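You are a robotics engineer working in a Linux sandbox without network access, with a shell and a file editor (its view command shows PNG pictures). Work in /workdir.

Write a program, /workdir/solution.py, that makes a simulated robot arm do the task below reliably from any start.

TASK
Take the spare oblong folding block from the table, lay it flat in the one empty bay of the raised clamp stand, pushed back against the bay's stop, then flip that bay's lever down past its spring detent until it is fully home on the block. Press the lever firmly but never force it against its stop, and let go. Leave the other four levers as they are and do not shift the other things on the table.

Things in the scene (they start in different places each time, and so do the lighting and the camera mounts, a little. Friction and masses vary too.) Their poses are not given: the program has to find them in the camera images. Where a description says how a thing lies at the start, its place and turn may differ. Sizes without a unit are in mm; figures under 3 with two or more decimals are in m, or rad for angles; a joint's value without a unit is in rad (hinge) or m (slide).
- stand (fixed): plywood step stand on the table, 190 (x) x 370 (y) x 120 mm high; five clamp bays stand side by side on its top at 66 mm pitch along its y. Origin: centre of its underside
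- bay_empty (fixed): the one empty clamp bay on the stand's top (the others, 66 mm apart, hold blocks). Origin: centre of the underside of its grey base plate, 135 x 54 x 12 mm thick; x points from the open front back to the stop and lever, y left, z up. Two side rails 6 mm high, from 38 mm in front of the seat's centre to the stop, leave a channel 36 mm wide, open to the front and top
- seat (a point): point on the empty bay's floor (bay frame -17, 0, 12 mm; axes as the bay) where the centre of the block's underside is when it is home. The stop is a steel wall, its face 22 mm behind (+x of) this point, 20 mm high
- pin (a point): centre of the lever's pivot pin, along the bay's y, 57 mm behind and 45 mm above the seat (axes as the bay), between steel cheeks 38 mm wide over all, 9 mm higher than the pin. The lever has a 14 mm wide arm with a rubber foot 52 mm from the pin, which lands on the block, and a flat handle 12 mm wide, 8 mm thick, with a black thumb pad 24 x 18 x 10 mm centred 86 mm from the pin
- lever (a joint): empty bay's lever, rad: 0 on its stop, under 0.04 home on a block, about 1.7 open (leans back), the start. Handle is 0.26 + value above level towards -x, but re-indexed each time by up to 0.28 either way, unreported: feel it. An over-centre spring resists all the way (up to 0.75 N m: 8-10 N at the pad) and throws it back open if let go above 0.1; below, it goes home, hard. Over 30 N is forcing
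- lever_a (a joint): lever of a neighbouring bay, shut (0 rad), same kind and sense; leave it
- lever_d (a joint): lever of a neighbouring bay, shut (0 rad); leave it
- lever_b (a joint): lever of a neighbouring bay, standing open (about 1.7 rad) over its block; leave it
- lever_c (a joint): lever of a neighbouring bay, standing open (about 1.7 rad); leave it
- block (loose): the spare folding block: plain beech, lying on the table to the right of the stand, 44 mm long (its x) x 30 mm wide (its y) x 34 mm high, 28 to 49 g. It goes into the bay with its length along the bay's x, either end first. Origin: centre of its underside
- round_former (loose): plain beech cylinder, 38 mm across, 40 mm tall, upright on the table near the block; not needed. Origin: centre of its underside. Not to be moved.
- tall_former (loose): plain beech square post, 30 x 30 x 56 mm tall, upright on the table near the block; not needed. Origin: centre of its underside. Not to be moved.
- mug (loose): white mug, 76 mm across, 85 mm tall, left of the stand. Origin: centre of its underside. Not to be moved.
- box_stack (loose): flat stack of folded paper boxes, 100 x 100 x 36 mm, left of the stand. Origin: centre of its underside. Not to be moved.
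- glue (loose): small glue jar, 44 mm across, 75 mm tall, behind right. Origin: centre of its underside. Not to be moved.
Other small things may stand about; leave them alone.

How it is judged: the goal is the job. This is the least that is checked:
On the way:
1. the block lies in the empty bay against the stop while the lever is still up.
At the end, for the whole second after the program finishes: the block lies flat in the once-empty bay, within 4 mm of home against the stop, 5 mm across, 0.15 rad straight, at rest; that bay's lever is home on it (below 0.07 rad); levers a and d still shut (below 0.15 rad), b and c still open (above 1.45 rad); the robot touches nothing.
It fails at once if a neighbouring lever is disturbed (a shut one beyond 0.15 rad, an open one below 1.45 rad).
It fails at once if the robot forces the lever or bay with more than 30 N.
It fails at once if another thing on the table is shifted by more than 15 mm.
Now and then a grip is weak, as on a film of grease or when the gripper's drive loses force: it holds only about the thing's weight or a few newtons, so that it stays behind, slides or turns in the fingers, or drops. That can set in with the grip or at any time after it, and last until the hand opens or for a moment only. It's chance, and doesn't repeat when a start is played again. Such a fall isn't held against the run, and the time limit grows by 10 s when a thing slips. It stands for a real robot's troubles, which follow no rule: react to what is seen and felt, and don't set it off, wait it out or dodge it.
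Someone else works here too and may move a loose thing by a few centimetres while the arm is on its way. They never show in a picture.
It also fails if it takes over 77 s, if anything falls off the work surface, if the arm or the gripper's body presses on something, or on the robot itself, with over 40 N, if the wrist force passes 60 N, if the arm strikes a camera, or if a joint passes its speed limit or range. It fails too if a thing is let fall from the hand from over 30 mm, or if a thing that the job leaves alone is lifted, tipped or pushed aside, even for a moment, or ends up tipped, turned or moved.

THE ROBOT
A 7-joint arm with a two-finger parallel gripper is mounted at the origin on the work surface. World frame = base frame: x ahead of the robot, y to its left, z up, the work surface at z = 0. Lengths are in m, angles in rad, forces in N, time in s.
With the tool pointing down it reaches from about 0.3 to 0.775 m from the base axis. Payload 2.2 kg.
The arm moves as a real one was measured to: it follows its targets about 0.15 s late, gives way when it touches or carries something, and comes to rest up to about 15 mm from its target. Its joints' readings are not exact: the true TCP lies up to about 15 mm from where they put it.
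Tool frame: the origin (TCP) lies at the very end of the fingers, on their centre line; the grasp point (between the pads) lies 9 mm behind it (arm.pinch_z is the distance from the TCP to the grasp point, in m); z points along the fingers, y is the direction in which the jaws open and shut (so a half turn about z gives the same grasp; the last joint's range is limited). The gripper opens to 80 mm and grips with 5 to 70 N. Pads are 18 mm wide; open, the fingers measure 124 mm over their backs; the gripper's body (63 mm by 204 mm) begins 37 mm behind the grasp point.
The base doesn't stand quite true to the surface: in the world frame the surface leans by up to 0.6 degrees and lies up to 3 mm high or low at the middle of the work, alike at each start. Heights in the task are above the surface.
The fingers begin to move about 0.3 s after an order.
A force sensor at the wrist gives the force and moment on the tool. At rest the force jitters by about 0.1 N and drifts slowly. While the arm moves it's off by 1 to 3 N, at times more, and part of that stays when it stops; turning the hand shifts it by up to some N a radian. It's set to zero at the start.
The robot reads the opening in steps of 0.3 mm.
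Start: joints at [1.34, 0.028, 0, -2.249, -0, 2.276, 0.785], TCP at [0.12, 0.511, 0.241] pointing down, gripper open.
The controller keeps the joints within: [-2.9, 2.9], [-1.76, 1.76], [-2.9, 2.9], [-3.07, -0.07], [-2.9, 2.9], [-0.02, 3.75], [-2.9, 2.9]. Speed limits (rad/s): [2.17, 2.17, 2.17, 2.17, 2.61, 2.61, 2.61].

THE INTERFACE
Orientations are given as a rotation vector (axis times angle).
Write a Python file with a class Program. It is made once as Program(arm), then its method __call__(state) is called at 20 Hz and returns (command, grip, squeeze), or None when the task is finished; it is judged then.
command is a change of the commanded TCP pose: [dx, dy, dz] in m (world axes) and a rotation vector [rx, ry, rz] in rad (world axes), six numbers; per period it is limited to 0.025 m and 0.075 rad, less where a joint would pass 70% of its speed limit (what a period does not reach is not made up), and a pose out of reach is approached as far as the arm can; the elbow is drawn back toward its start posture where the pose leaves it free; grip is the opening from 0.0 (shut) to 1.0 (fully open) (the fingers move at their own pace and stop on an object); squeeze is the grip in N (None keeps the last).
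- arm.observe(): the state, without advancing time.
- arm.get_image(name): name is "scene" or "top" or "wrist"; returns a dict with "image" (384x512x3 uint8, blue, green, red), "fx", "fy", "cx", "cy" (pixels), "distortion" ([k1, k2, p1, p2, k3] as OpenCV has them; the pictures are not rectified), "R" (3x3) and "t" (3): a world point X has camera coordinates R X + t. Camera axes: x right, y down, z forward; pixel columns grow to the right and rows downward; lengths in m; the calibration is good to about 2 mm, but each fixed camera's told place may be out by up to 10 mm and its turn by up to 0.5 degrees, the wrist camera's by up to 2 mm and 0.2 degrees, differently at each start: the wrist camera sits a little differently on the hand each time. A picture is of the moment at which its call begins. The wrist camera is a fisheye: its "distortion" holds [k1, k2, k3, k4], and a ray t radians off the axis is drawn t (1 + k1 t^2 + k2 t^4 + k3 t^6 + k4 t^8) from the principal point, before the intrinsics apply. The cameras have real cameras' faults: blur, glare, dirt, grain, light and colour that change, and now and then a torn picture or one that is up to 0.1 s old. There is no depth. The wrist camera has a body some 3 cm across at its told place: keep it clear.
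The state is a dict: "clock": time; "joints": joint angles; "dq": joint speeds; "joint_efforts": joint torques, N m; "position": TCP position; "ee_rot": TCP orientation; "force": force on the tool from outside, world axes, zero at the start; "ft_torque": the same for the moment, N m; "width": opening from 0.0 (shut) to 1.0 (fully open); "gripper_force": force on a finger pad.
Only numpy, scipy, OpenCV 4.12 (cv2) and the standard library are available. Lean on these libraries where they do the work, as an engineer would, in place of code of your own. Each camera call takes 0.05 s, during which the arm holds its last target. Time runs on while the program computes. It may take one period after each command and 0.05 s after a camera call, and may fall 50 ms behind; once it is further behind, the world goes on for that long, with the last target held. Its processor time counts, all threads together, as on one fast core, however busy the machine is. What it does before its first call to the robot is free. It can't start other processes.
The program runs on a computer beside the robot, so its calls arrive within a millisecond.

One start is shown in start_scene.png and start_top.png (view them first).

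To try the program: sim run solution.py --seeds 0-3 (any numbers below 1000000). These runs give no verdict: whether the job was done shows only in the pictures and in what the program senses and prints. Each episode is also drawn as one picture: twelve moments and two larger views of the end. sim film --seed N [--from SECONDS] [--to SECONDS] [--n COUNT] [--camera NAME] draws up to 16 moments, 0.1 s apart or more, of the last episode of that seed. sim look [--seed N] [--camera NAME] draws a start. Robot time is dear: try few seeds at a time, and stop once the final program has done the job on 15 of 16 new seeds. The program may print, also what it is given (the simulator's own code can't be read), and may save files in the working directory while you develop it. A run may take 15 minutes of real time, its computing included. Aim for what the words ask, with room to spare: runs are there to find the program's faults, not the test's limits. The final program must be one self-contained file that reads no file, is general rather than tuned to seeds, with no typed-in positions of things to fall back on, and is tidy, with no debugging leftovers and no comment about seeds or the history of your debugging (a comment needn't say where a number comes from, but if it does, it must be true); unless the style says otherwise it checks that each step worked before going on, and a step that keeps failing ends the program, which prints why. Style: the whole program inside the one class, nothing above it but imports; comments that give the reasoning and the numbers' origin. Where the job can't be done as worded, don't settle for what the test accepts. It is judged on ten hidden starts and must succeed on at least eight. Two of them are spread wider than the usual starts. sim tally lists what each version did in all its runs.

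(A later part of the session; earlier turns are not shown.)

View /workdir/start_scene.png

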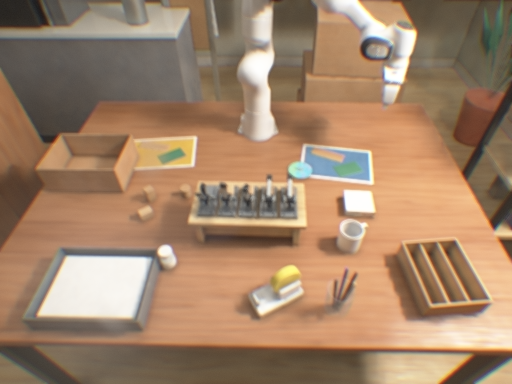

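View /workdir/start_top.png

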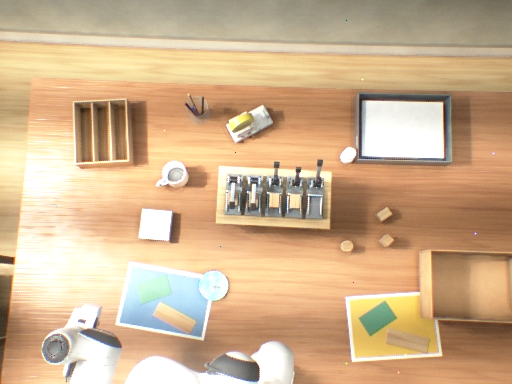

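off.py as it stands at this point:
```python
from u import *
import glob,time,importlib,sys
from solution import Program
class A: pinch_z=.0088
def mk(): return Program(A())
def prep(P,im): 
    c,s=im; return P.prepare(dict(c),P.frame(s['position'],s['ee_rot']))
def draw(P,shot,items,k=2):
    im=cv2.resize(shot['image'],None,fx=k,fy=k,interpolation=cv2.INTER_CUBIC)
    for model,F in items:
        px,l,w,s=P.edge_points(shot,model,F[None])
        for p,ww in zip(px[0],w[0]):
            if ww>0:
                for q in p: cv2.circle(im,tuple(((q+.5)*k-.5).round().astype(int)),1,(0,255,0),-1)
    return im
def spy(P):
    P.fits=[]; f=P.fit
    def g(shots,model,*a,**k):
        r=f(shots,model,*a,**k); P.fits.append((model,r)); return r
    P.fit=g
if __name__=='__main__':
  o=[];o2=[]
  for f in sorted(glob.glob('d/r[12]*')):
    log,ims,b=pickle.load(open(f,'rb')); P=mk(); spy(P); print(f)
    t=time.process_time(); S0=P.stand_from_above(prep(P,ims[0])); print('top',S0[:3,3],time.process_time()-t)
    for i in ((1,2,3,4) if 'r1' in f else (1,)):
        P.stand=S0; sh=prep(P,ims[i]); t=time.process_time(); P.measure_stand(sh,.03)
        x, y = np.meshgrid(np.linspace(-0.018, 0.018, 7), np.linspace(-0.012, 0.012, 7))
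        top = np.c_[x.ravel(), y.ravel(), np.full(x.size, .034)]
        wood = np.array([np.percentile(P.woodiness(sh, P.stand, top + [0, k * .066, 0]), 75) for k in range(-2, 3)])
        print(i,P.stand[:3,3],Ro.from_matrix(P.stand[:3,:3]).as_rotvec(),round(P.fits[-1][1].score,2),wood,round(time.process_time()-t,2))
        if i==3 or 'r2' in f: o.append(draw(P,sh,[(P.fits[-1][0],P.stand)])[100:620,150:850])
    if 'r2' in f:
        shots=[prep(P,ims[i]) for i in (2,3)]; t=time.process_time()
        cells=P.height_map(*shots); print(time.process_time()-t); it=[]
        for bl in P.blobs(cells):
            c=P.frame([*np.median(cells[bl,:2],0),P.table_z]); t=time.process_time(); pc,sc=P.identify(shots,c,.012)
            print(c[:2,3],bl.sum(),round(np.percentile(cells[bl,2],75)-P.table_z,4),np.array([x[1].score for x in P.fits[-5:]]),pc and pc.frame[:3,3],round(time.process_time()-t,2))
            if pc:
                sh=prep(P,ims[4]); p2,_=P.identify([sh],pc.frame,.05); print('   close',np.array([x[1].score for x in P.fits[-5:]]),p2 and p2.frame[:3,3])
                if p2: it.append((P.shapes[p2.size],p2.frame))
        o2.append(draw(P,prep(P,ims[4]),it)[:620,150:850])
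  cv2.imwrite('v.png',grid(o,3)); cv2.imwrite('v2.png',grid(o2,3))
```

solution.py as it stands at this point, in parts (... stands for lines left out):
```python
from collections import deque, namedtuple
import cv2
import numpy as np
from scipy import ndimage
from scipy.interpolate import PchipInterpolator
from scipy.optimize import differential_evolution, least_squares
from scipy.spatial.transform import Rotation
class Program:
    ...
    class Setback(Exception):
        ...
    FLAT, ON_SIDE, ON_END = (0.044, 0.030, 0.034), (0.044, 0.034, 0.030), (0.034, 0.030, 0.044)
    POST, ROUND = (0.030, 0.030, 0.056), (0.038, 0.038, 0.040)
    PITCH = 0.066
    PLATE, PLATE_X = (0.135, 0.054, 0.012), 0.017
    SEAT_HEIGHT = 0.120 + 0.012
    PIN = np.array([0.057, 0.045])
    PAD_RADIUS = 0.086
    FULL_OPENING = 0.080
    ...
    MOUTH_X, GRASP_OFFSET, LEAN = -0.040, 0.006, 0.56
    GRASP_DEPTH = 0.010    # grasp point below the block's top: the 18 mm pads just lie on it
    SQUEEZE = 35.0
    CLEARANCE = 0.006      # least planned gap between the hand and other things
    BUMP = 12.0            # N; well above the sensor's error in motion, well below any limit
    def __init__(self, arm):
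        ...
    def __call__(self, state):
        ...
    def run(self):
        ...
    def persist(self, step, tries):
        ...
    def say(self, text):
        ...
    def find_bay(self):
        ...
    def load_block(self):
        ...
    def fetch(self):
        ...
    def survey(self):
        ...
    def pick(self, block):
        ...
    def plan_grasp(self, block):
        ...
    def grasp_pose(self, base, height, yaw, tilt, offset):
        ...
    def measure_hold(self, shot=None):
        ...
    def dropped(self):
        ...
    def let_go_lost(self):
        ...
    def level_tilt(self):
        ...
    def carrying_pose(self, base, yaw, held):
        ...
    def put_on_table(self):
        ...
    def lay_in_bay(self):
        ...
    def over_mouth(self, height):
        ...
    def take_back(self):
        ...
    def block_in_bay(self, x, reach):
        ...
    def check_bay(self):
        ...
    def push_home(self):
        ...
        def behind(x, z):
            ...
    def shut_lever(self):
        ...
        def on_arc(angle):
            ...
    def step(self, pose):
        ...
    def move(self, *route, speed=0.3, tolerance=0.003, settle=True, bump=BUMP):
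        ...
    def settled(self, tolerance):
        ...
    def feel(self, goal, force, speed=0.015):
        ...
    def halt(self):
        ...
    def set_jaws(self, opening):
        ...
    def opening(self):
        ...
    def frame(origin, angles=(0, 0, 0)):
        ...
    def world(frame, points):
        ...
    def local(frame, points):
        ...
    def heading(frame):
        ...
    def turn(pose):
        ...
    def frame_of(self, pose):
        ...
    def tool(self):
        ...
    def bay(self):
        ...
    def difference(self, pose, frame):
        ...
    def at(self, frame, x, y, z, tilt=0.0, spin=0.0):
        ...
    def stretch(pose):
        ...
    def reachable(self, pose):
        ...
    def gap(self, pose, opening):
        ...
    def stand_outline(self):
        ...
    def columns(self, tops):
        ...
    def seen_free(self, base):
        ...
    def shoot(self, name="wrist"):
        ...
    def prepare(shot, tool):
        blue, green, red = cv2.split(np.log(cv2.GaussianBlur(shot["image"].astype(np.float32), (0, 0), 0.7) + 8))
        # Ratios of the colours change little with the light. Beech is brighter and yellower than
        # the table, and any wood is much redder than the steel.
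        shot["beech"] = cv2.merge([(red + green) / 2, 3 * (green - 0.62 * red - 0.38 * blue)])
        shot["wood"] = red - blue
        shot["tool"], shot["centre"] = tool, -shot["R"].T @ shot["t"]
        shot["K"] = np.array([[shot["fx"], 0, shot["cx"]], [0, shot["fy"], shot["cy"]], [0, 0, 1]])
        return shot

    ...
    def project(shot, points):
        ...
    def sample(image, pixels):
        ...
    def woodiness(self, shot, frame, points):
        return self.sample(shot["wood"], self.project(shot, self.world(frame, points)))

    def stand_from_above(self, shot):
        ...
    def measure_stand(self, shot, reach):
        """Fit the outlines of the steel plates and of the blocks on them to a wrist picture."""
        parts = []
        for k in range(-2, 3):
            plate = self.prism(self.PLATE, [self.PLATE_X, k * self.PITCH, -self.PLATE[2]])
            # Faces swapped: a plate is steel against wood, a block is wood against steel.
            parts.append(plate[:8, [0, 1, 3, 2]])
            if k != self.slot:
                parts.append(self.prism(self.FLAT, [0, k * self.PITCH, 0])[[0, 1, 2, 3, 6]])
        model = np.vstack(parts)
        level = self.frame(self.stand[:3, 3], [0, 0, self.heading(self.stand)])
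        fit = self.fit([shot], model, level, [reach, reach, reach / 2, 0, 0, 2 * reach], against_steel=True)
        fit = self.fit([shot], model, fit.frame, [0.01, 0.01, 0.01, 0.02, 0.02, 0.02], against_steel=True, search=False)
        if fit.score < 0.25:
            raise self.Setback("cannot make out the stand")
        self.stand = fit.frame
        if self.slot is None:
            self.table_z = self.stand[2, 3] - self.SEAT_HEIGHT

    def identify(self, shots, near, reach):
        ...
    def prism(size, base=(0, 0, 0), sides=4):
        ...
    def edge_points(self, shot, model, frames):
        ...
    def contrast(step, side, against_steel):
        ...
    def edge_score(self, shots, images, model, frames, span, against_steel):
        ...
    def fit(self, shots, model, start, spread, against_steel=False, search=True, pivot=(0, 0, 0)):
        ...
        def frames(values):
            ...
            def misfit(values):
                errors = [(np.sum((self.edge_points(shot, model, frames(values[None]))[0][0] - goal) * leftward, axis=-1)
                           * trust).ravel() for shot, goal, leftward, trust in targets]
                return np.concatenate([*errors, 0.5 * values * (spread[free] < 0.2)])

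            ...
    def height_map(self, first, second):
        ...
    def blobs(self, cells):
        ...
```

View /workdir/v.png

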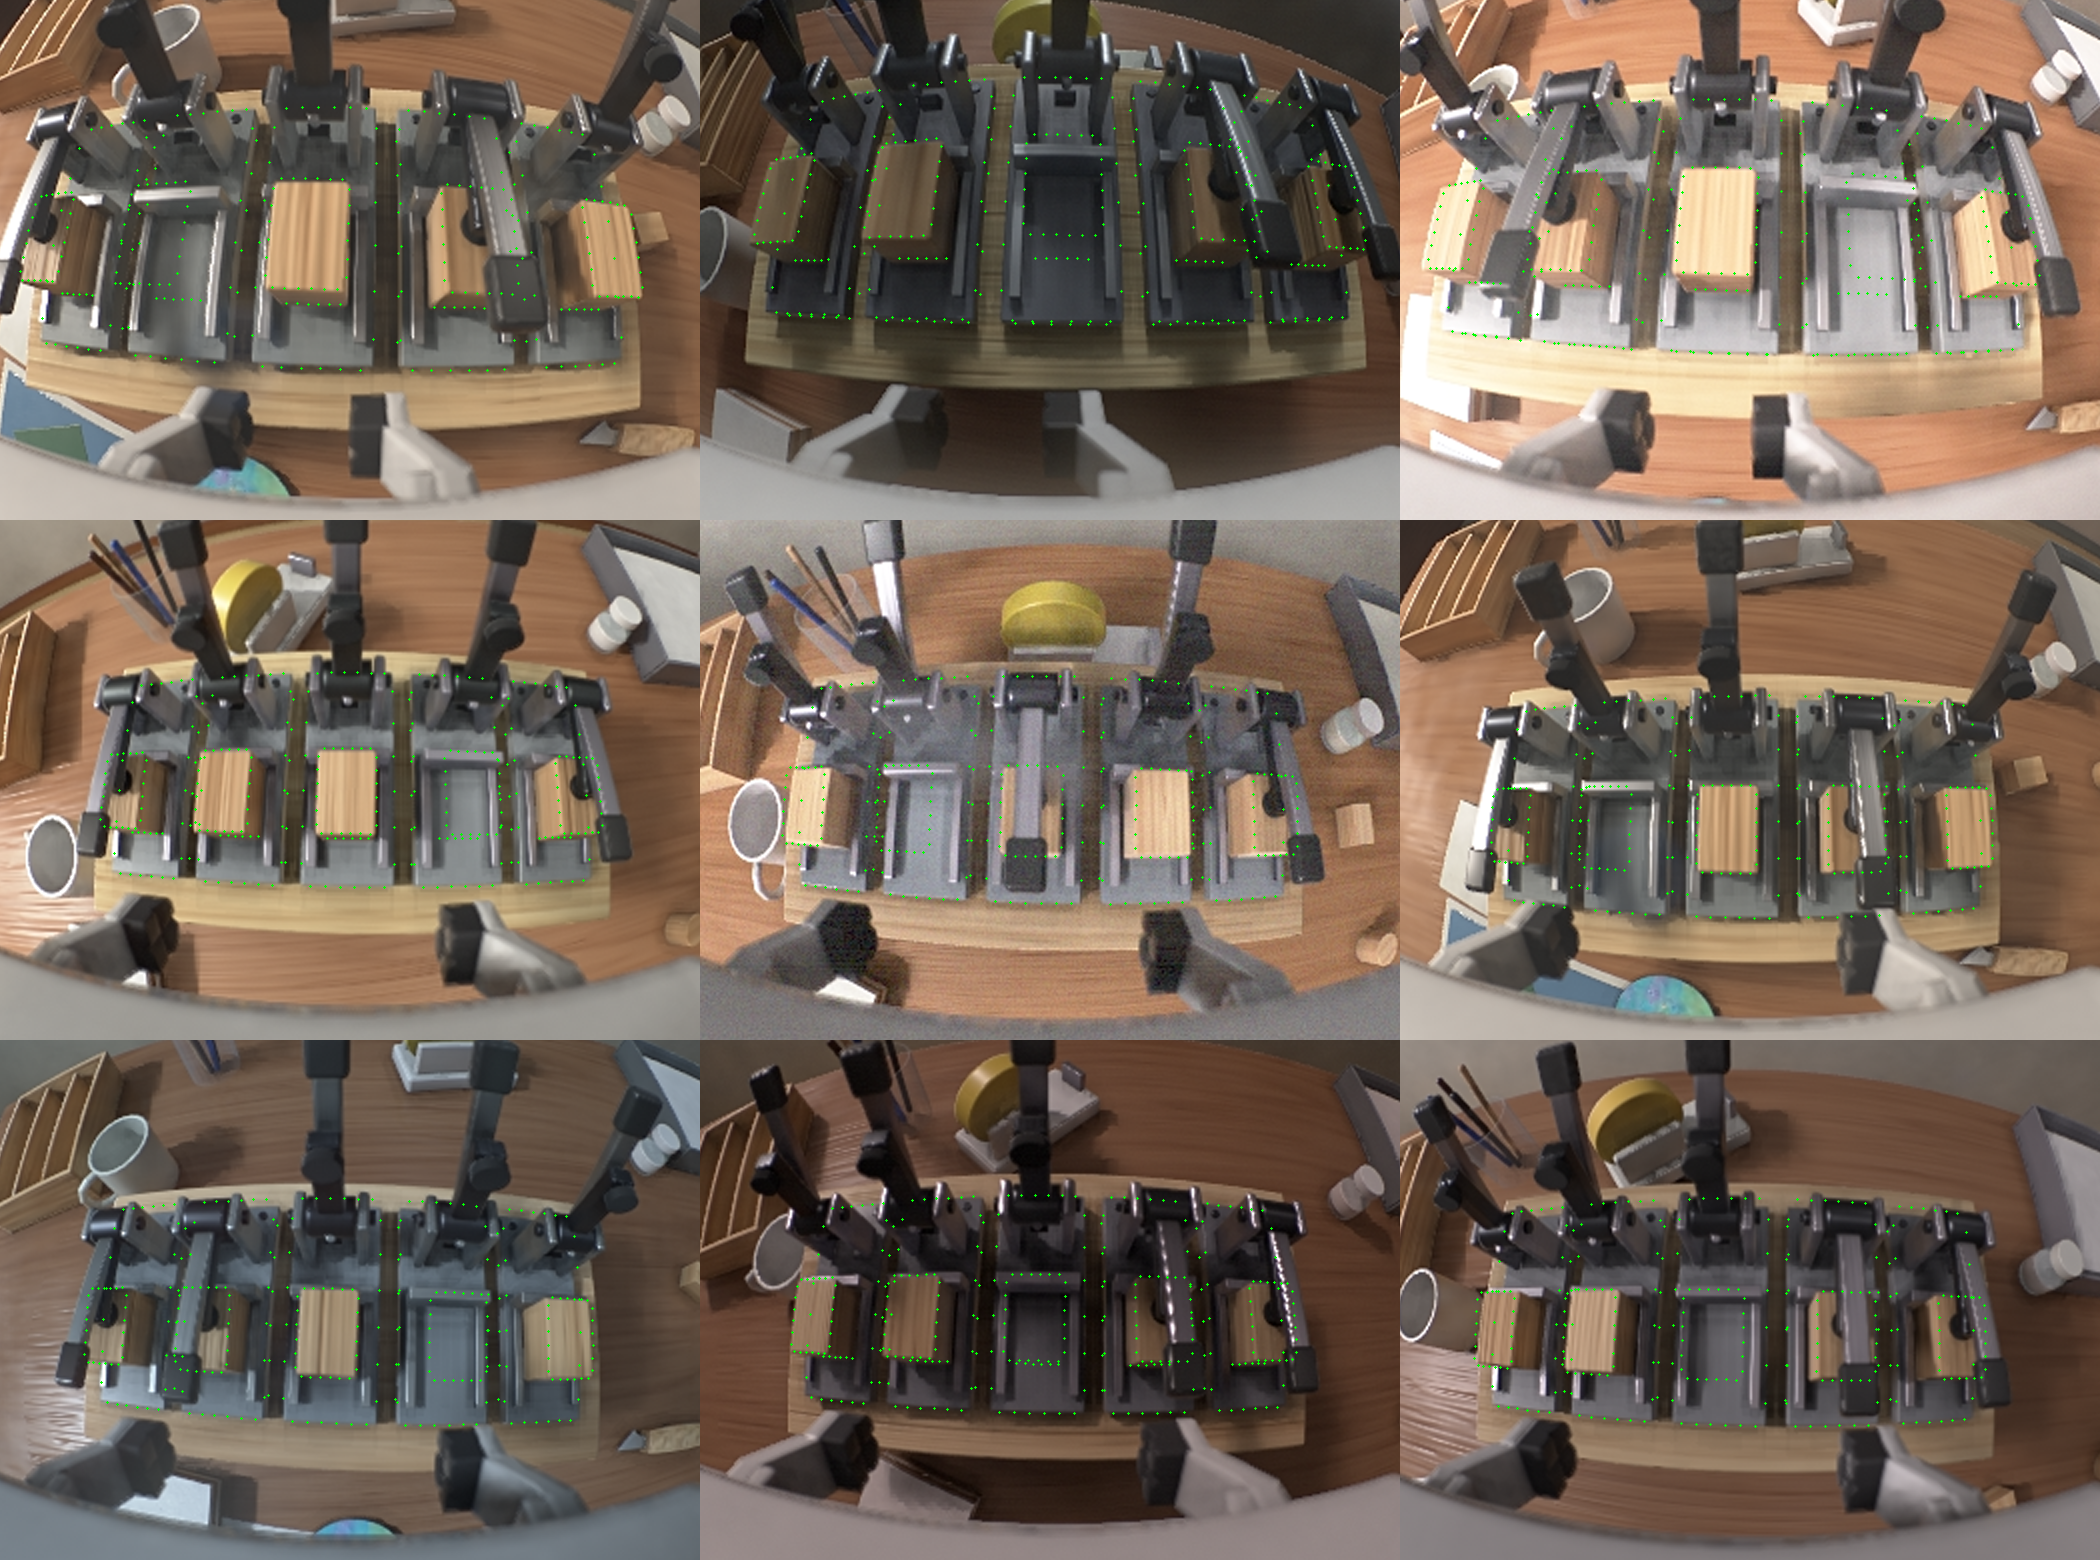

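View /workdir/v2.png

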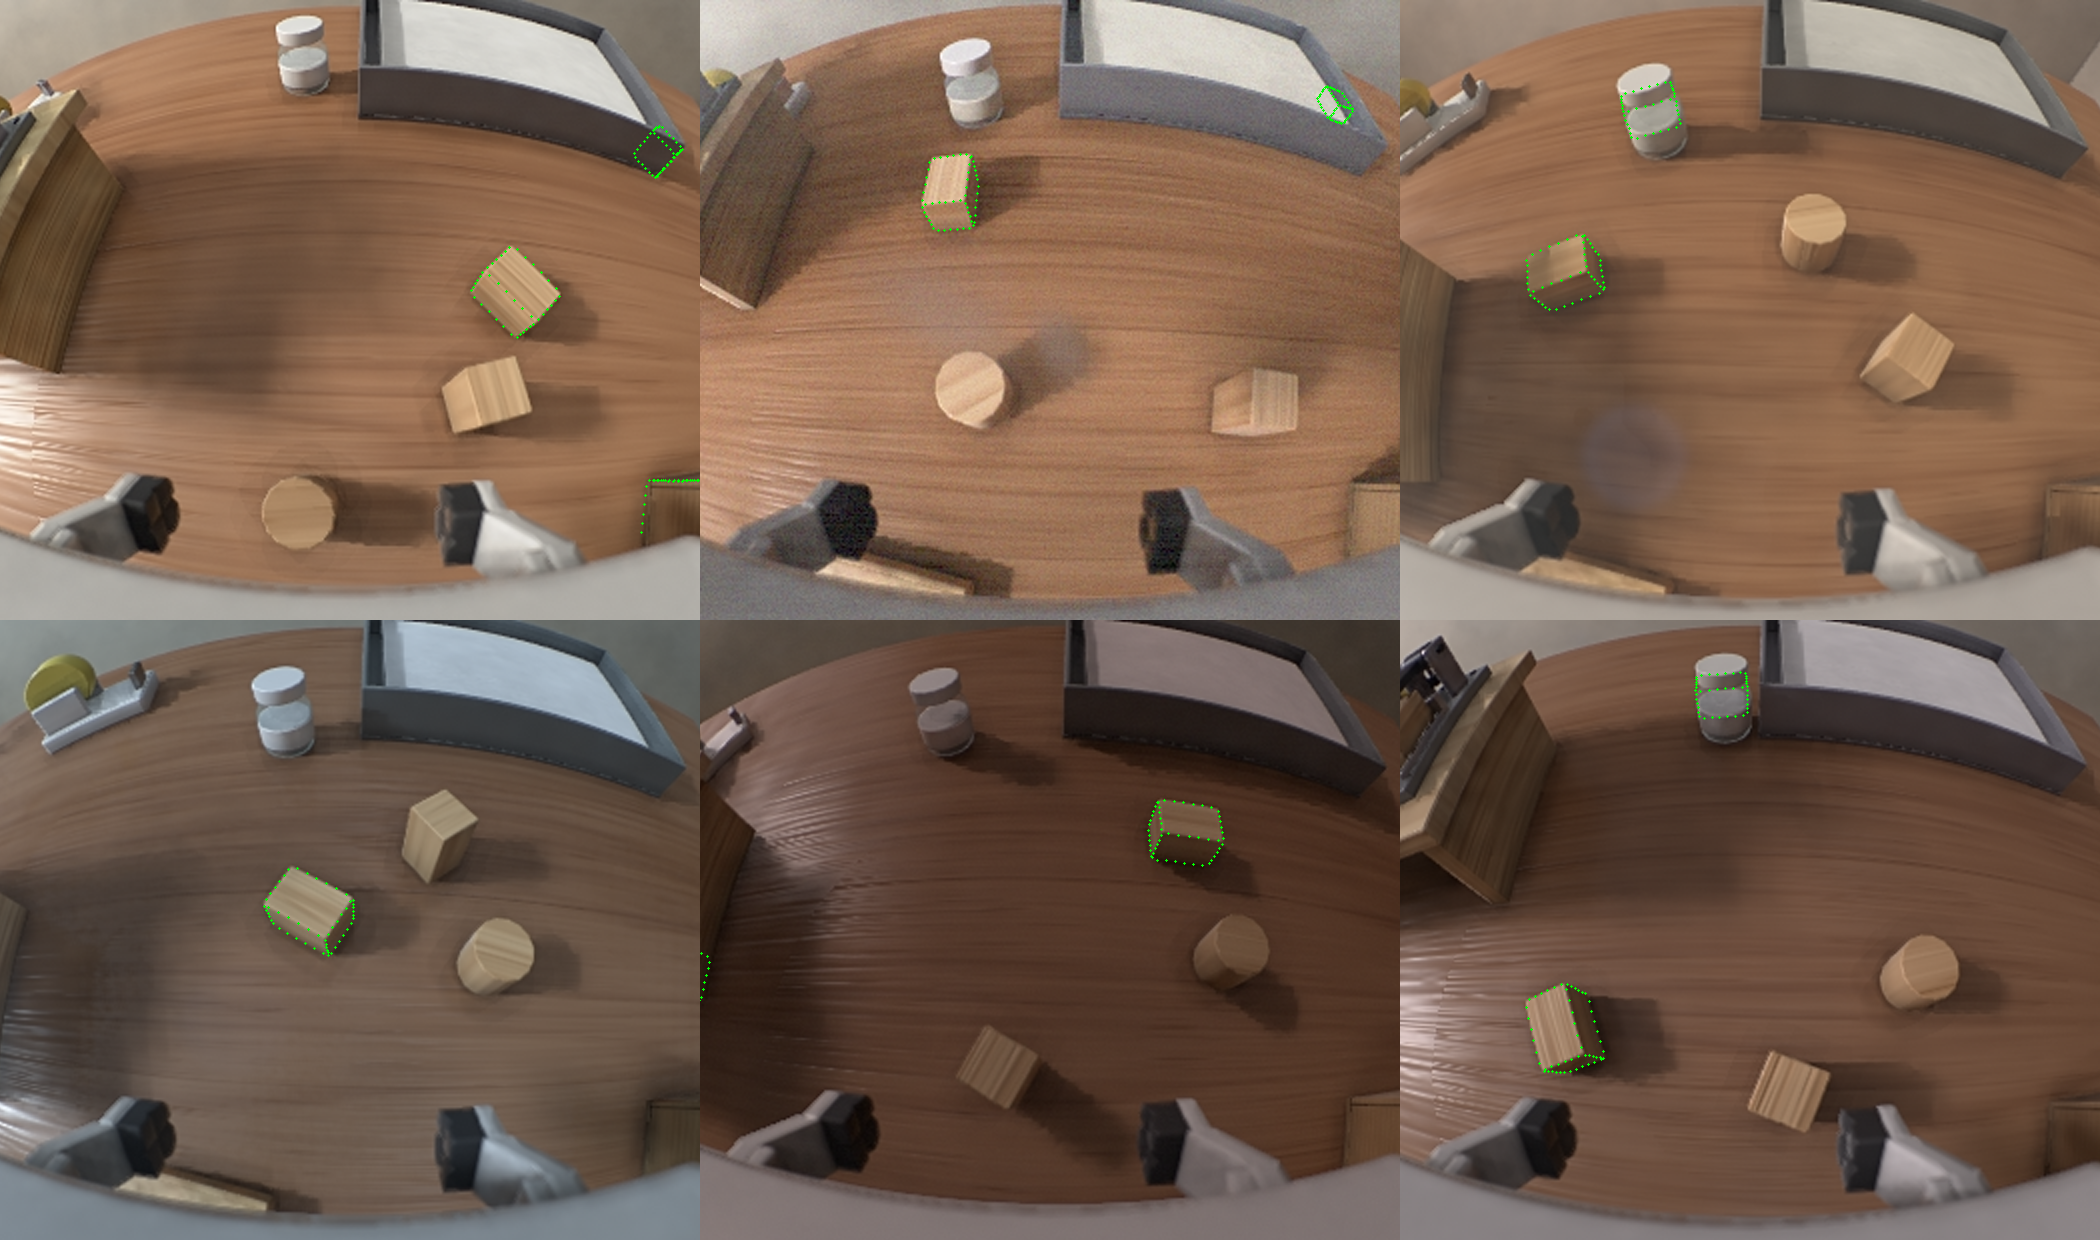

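```bash
cd /workdir; python3 - <<'E'
s=open('solution.py').read()
a=s.index('        blue, green, red = cv2.split(np.log'); b=s.index('        shot["tool"], shot["centre"]')
s=s[:a]+'''        image = cv2.GaussianBlur(shot["image"].astype(np.float32), (0, 0), 0.7) + 6
        shot["redness"] = np.log(image[..., 2] / image[..., 0])
        # Edges are sought in colours divided by the light round about; a ratio taken pixel by
        # pixel would shift a blurred edge towards its dark side.
        blue, green, red = cv2.split(image / cv2.GaussianBlur(image.mean(axis=2), (0, 0), 7)[..., None])
        # Beech is brighter and yellower than the table, and any wood is much redder than steel.
        shot["beech"] = cv2.merge([(red + green) / 2.3, 3 * (green - 0.46 * red - 0.54 * blue)])
        shot["wood"] = red - blue
'''+s[b:]
s=s.replace('self.sample(shot["wood"], self.project(shot, self.world','self.sample(shot["redness"], self.project(shot, self.world')
s=s.replace('''            parts.append(plate[:8, [0, 1, 3, 2]])''','''            # Its back edge is left out, being mostly hidden.
            parts.append(plate[[1, 2, 3, 5, 6, 7]][:, [0, 1, 3, 2]])''')
s=s.replace("[0.01, 0.01, 0.01, 0.02, 0.02, 0.02], against","[0.01, 0.01, 0.01, 0.02, 0, 0.05], against")
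s=s.replace("0.5 * values * (spread[free] < 0.2)]","values * (spread[free] < 0.2)]")
open('solution.py','w').write(s)
s=open('off.py').read()
s=s.replace("        if i==3 or 'r2'","""        if i==3:
            st=P.stand; m=P.fits[-1]
            pl=np.vstack([P.prism(P.PLATE,[.017,k*.066,-.012])[[1,2,3,5,6,7]][:,[0,1,3,2]] for k in range(-2,3)])
            F=P.fit([sh],pl,st,[.01,.01,.01,.02,0,.05],True,False).frame; print('   plates only',P.local(st,F[:3,3])*1e3)
            for k in range(-2,3):
                r=P.fit([sh],P.shapes[P.FLAT],st@P.frame([0,k*.066,0]),[.005,.005,0,0,0,.1],True,False); print('     ',k,P.local(st,r.frame[:3,3])*1e3-[0,k*66,0],round(r.score,2))
            P.fits.append(m)
        if i==3 or 'r2'""")
s=s.replace("for bl in P.blobs(cells):","for bl in P.blobs(cells):\n            if abs(np.percentile(cells[bl,2],75)-P.table_z-.04)>.018 or bl.sum()<35: continue")
open('off.py','w').write(s)
E
OMP_NUM_THREADS=1 python3 off.py
```

```text
d/r1_127479.pk
top [0.461 0.128 0.132] 0.102149759
1 [0.4525 0.1213 0.1364] [0.0098 0.0003 0.0694] 0.4 [0.5272 0.477  0.5219 0.0585 0.3705] 0.17
2 [0.4519 0.1253 0.1312] [-0.0105 -0.0004  0.0758] 0.31 [0.5227 0.5277 0.5184 0.0447 0.3794] 0.17
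3 [0.4503 0.1248 0.1334] [0.0022 0.0001 0.082 ] 0.32 [0.5281 0.5351 0.5205 0.142  0.3221] 0.17
   plates only [2.3687 0.0402 1.361 ]
      -2 [-0.158   0.1927  0.    ] 0.42
      -1 [-0.0399 -0.6566  0.    ] 0.4
      0 [ 0.0399 -0.0418  0.    ] 0.66
      1 [-0.6765 -0.46    0.    ] 0.11
      2 [ 0.8833 -0.4378  0.    ] 0.4
4 [0.4545 0.1211 0.1379] [-0.006  -0.0002  0.0636] 0.33 [0.5274 0.4974 0.4738 0.0181 0.1611] 0.15
d/r1_142638.pk
top [0.62  0.137 0.132] 0.07891301999999989
1 [0.6325 0.1156 0.1376] [-0.0096 -0.0006  0.1158] 0.52 [ 0.4844  0.3698 -0.098   0.4243  0.4166] 0.16
2 [0.6317 0.1204 0.1347] [0.0119 0.0007 0.1225] 0.43 [ 0.5276  0.4339 -0.1058  0.4456  0.4251] 0.16
3 [0.6341 0.1208 0.136 ] [0.0049 0.0003 0.1202] 0.41 [ 0.5281  0.4089 -0.0915  0.4255  0.4352] 0.16
   plates only [ 0.0457 -0.1441  1.208 ]
      -2 [-3.2244 -1.7649 -0.    ] 0.4
      -1 [-3.2954 -0.7913  0.    ] 0.42
      0 [-0.5147  0.5262 -0.    ] 0.07
      1 [-3.5848  0.0983  0.    ] 0.59
      2 [-3.3853  0.7525  0.    ] 0.35
4 [0.6336 0.1138 0.1392] [-0.0046 -0.0002  0.1062] 0.5 [ 0.5216  0.4369 -0.1083  0.459   0.436 ] 0.16
d/r1_166506.pk
top [0.488 0.167 0.132] 0.08682048399999998
1 [0.484  0.1599 0.1392] [-0.022   0.0005 -0.0512] 0.38 [0.4185 0.0167 0.3829 0.411  0.3263] 0.18
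2 [0.4831 0.1625 0.1283] [-0.0029  0.0001 -0.0475] 0.27 [0.478  0.0219 0.3338 0.4399 0.2948] 0.18
3 [0.4841 0.1615 0.1308] [ 0.003  -0.0001 -0.0476] 0.28 [0.481  0.0246 0.3399 0.4412 0.2441] 0.16
   plates only [0.1485 0.2432 5.5729]
      -2 [-1.0052 -3.3902 -0.    ] 0.5
      -1 [-0.7892 -4.2588 -0.    ] 0.09
      0 [-0.9256  0.1452 -0.    ] 0.59
      1 [-1.5618  2.518  -0.    ] 0.44
      2 [-0.4382  5.5212  0.    ] 0.26
4 [0.4886 0.1583 0.1462] [-0.0141  0.0004 -0.0545] 0.32 [0.3396 0.0251 0.3246 0.2255 0.2206] 0.17
d/r2_100584.pk
top [0.566 0.101 0.132] 0.10704575100000024
1 [0.5767 0.0934 0.1322] [-0.0108  0.0007 -0.1389] 0.46 [ 0.5023 -0.0274  0.4546  0.5226  0.4125] 0.17
0.1650548500000002
[ 0.4    -0.2725] 46 0.04 [0.4835 0.5073 0.5658 0.5275 0.6174] None 0.48
[ 0.46  -0.375] 55 0.0559 [0.5313 0.6087 0.6564 0.675  0.5862] None 0.51
[ 0.53 -0.41] 76 0.0347 [0.6684 0.6773 0.5727 0.5488 0.5314] [ 0.5322 -0.4033  0.0035] 0.5
   close [0.647  0.5902 0.4678 0.4512 0.4671] [ 0.5415 -0.4007  0.0004]
d/r2_118632.pk
top [0.614 0.116 0.132] 0.11759978499999946
1 [0.6158 0.1174 0.1369] [ 0.0097 -0.0003 -0.0574] 0.43 [ 0.4249  0.3929  0.3457 -0.0282  0.3414] 0.17
0.1924500809999996
[ 0.455 -0.415] 52 0.0567 [0.5663 0.5149 0.6349 0.6177 0.5386] [ 0.458  -0.4156  0.0181] 0.57
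   close [0.5326 0.5612 0.5684 0.5984 0.469 ] None
[ 0.465 -0.255] 65 0.0401 [0.5097 0.5318 0.5895 0.5719 0.6668] None 0.55
[ 0.61 -0.23] 47 0.0367 [0.6698 0.6068 0.5708 0.5826 0.5392] [ 0.6105 -0.2282  0.0039] 0.54
   close [0.6469 0.5685 0.5744 0.4845 0.4508] [ 0.6181 -0.2205  0.0018]
[ 0.765 -0.57 ] 49 0.0375 [0.3758 0.3219 0.3504 0.3625 0.36  ] [ 0.7623 -0.5898  0.0048] 0.59
   close [0.4586 0.4045 0.3651 0.3587 0.3776] [ 0.8249 -0.6208  0.0049]
d/r2_127479.pk
top [0.461 0.128 0.132] 0.08986206400000007
1 [0.4516 0.1251 0.1313] [-0.0173 -0.0006  0.0732] 0.3 [0.5217 0.5332 0.5187 0.0346 0.406 ] 0.2
0.1528373149999993
[ 0.48  -0.385] 58 0.0556 [0.5369 0.5151 0.6132 0.6779 0.5568] None 0.59
[ 0.55   -0.1725] 66 0.0341 [0.6234 0.5956 0.6162 0.5993 0.5266] [ 0.549  -0.1707 -0.0003] 0.56
   close [0.5428 0.5288 0.4259 0.3798 0.4286] [ 0.5554 -0.1633 -0.0006]
[ 0.57 -0.34] 60 0.0394 [0.5176 0.5698 0.6002 0.5813 0.7024] None 0.52
d/r2_181494.pk
top [0.476 0.182 0.132] 0.09454143600000009
1 [0.4748 0.183  0.1356] [-0.0008  0.     -0.1009] 0.41 [ 0.3281 -0.1907  0.325   0.2005  0.2356] 0.18
0.17107624500000007
[ 0.5   -0.385] 65 0.0397 [0.5783 0.5745 0.5932 0.5863 0.6776] None 0.54
[ 0.525 -0.27 ] 109 0.0346 [0.7801 0.7349 0.6665 0.6472 0.6017] [ 0.5284 -0.2715  0.0043] 0.54
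   close [0.6778 0.6294 0.5684 0.5426 0.5081] [ 0.535  -0.2661  0.0021]
[ 0.575 -0.355] 56 0.0557 [0.6406 0.6304 0.7037 0.7056 0.6125] None 0.54
d/r2_181569.pk
top [0.551 0.182 0.132] 0.09218553500000048
1 [0.558  0.1799 0.1371] [-0.0047  0.0002 -0.0813] 0.37 [0.4936 0.5205 0.0443 0.5282 0.4238] 0.17
0.1714292670000006
[ 0.43  -0.275] 55 0.0551 [0.5938 0.5258 0.6437 0.6762 0.5949] None 0.53
[ 0.5  -0.41] 67 0.0393 [0.5371 0.554  0.6149 0.5383 0.6648] None 0.52
[ 0.595 -0.39 ] 67 0.0341 [0.7436 0.6997 0.6452 0.6338 0.5775] [ 0.5944 -0.3906  0.0042] 0.52
   close [0.6955 0.6902 0.596  0.5182 0.5309] [ 0.6014 -0.3844  0.0038]
d/r2_61641.pk
top [0.623 0.059 0.132] 0.08356608200000082
1 [0.6243 0.0684 0.1359] [0.0218 0.0002 0.0105] 0.43 [ 0.4772  0.4261 -0.0132  0.3787  0.4613] 0.17
0.14101520100000187
[ 0.425 -0.315] 42 0.0554 [0.5561 0.5624 0.6057 0.6748 0.5459] None 0.55
[ 0.455 -0.185] 70 0.0407 [0.6901 0.6732 0.5734 0.4954 0.5162] [ 0.4574 -0.1845  0.0037] 0.56
   close [0.7109 0.6514 0.6008 0.5038 0.4896] [ 0.4606 -0.1789  0.0031]
[ 0.485 -0.4  ] 51 0.0388 [0.5519 0.5909 0.6338 0.6213 0.7118] None 0.57
```

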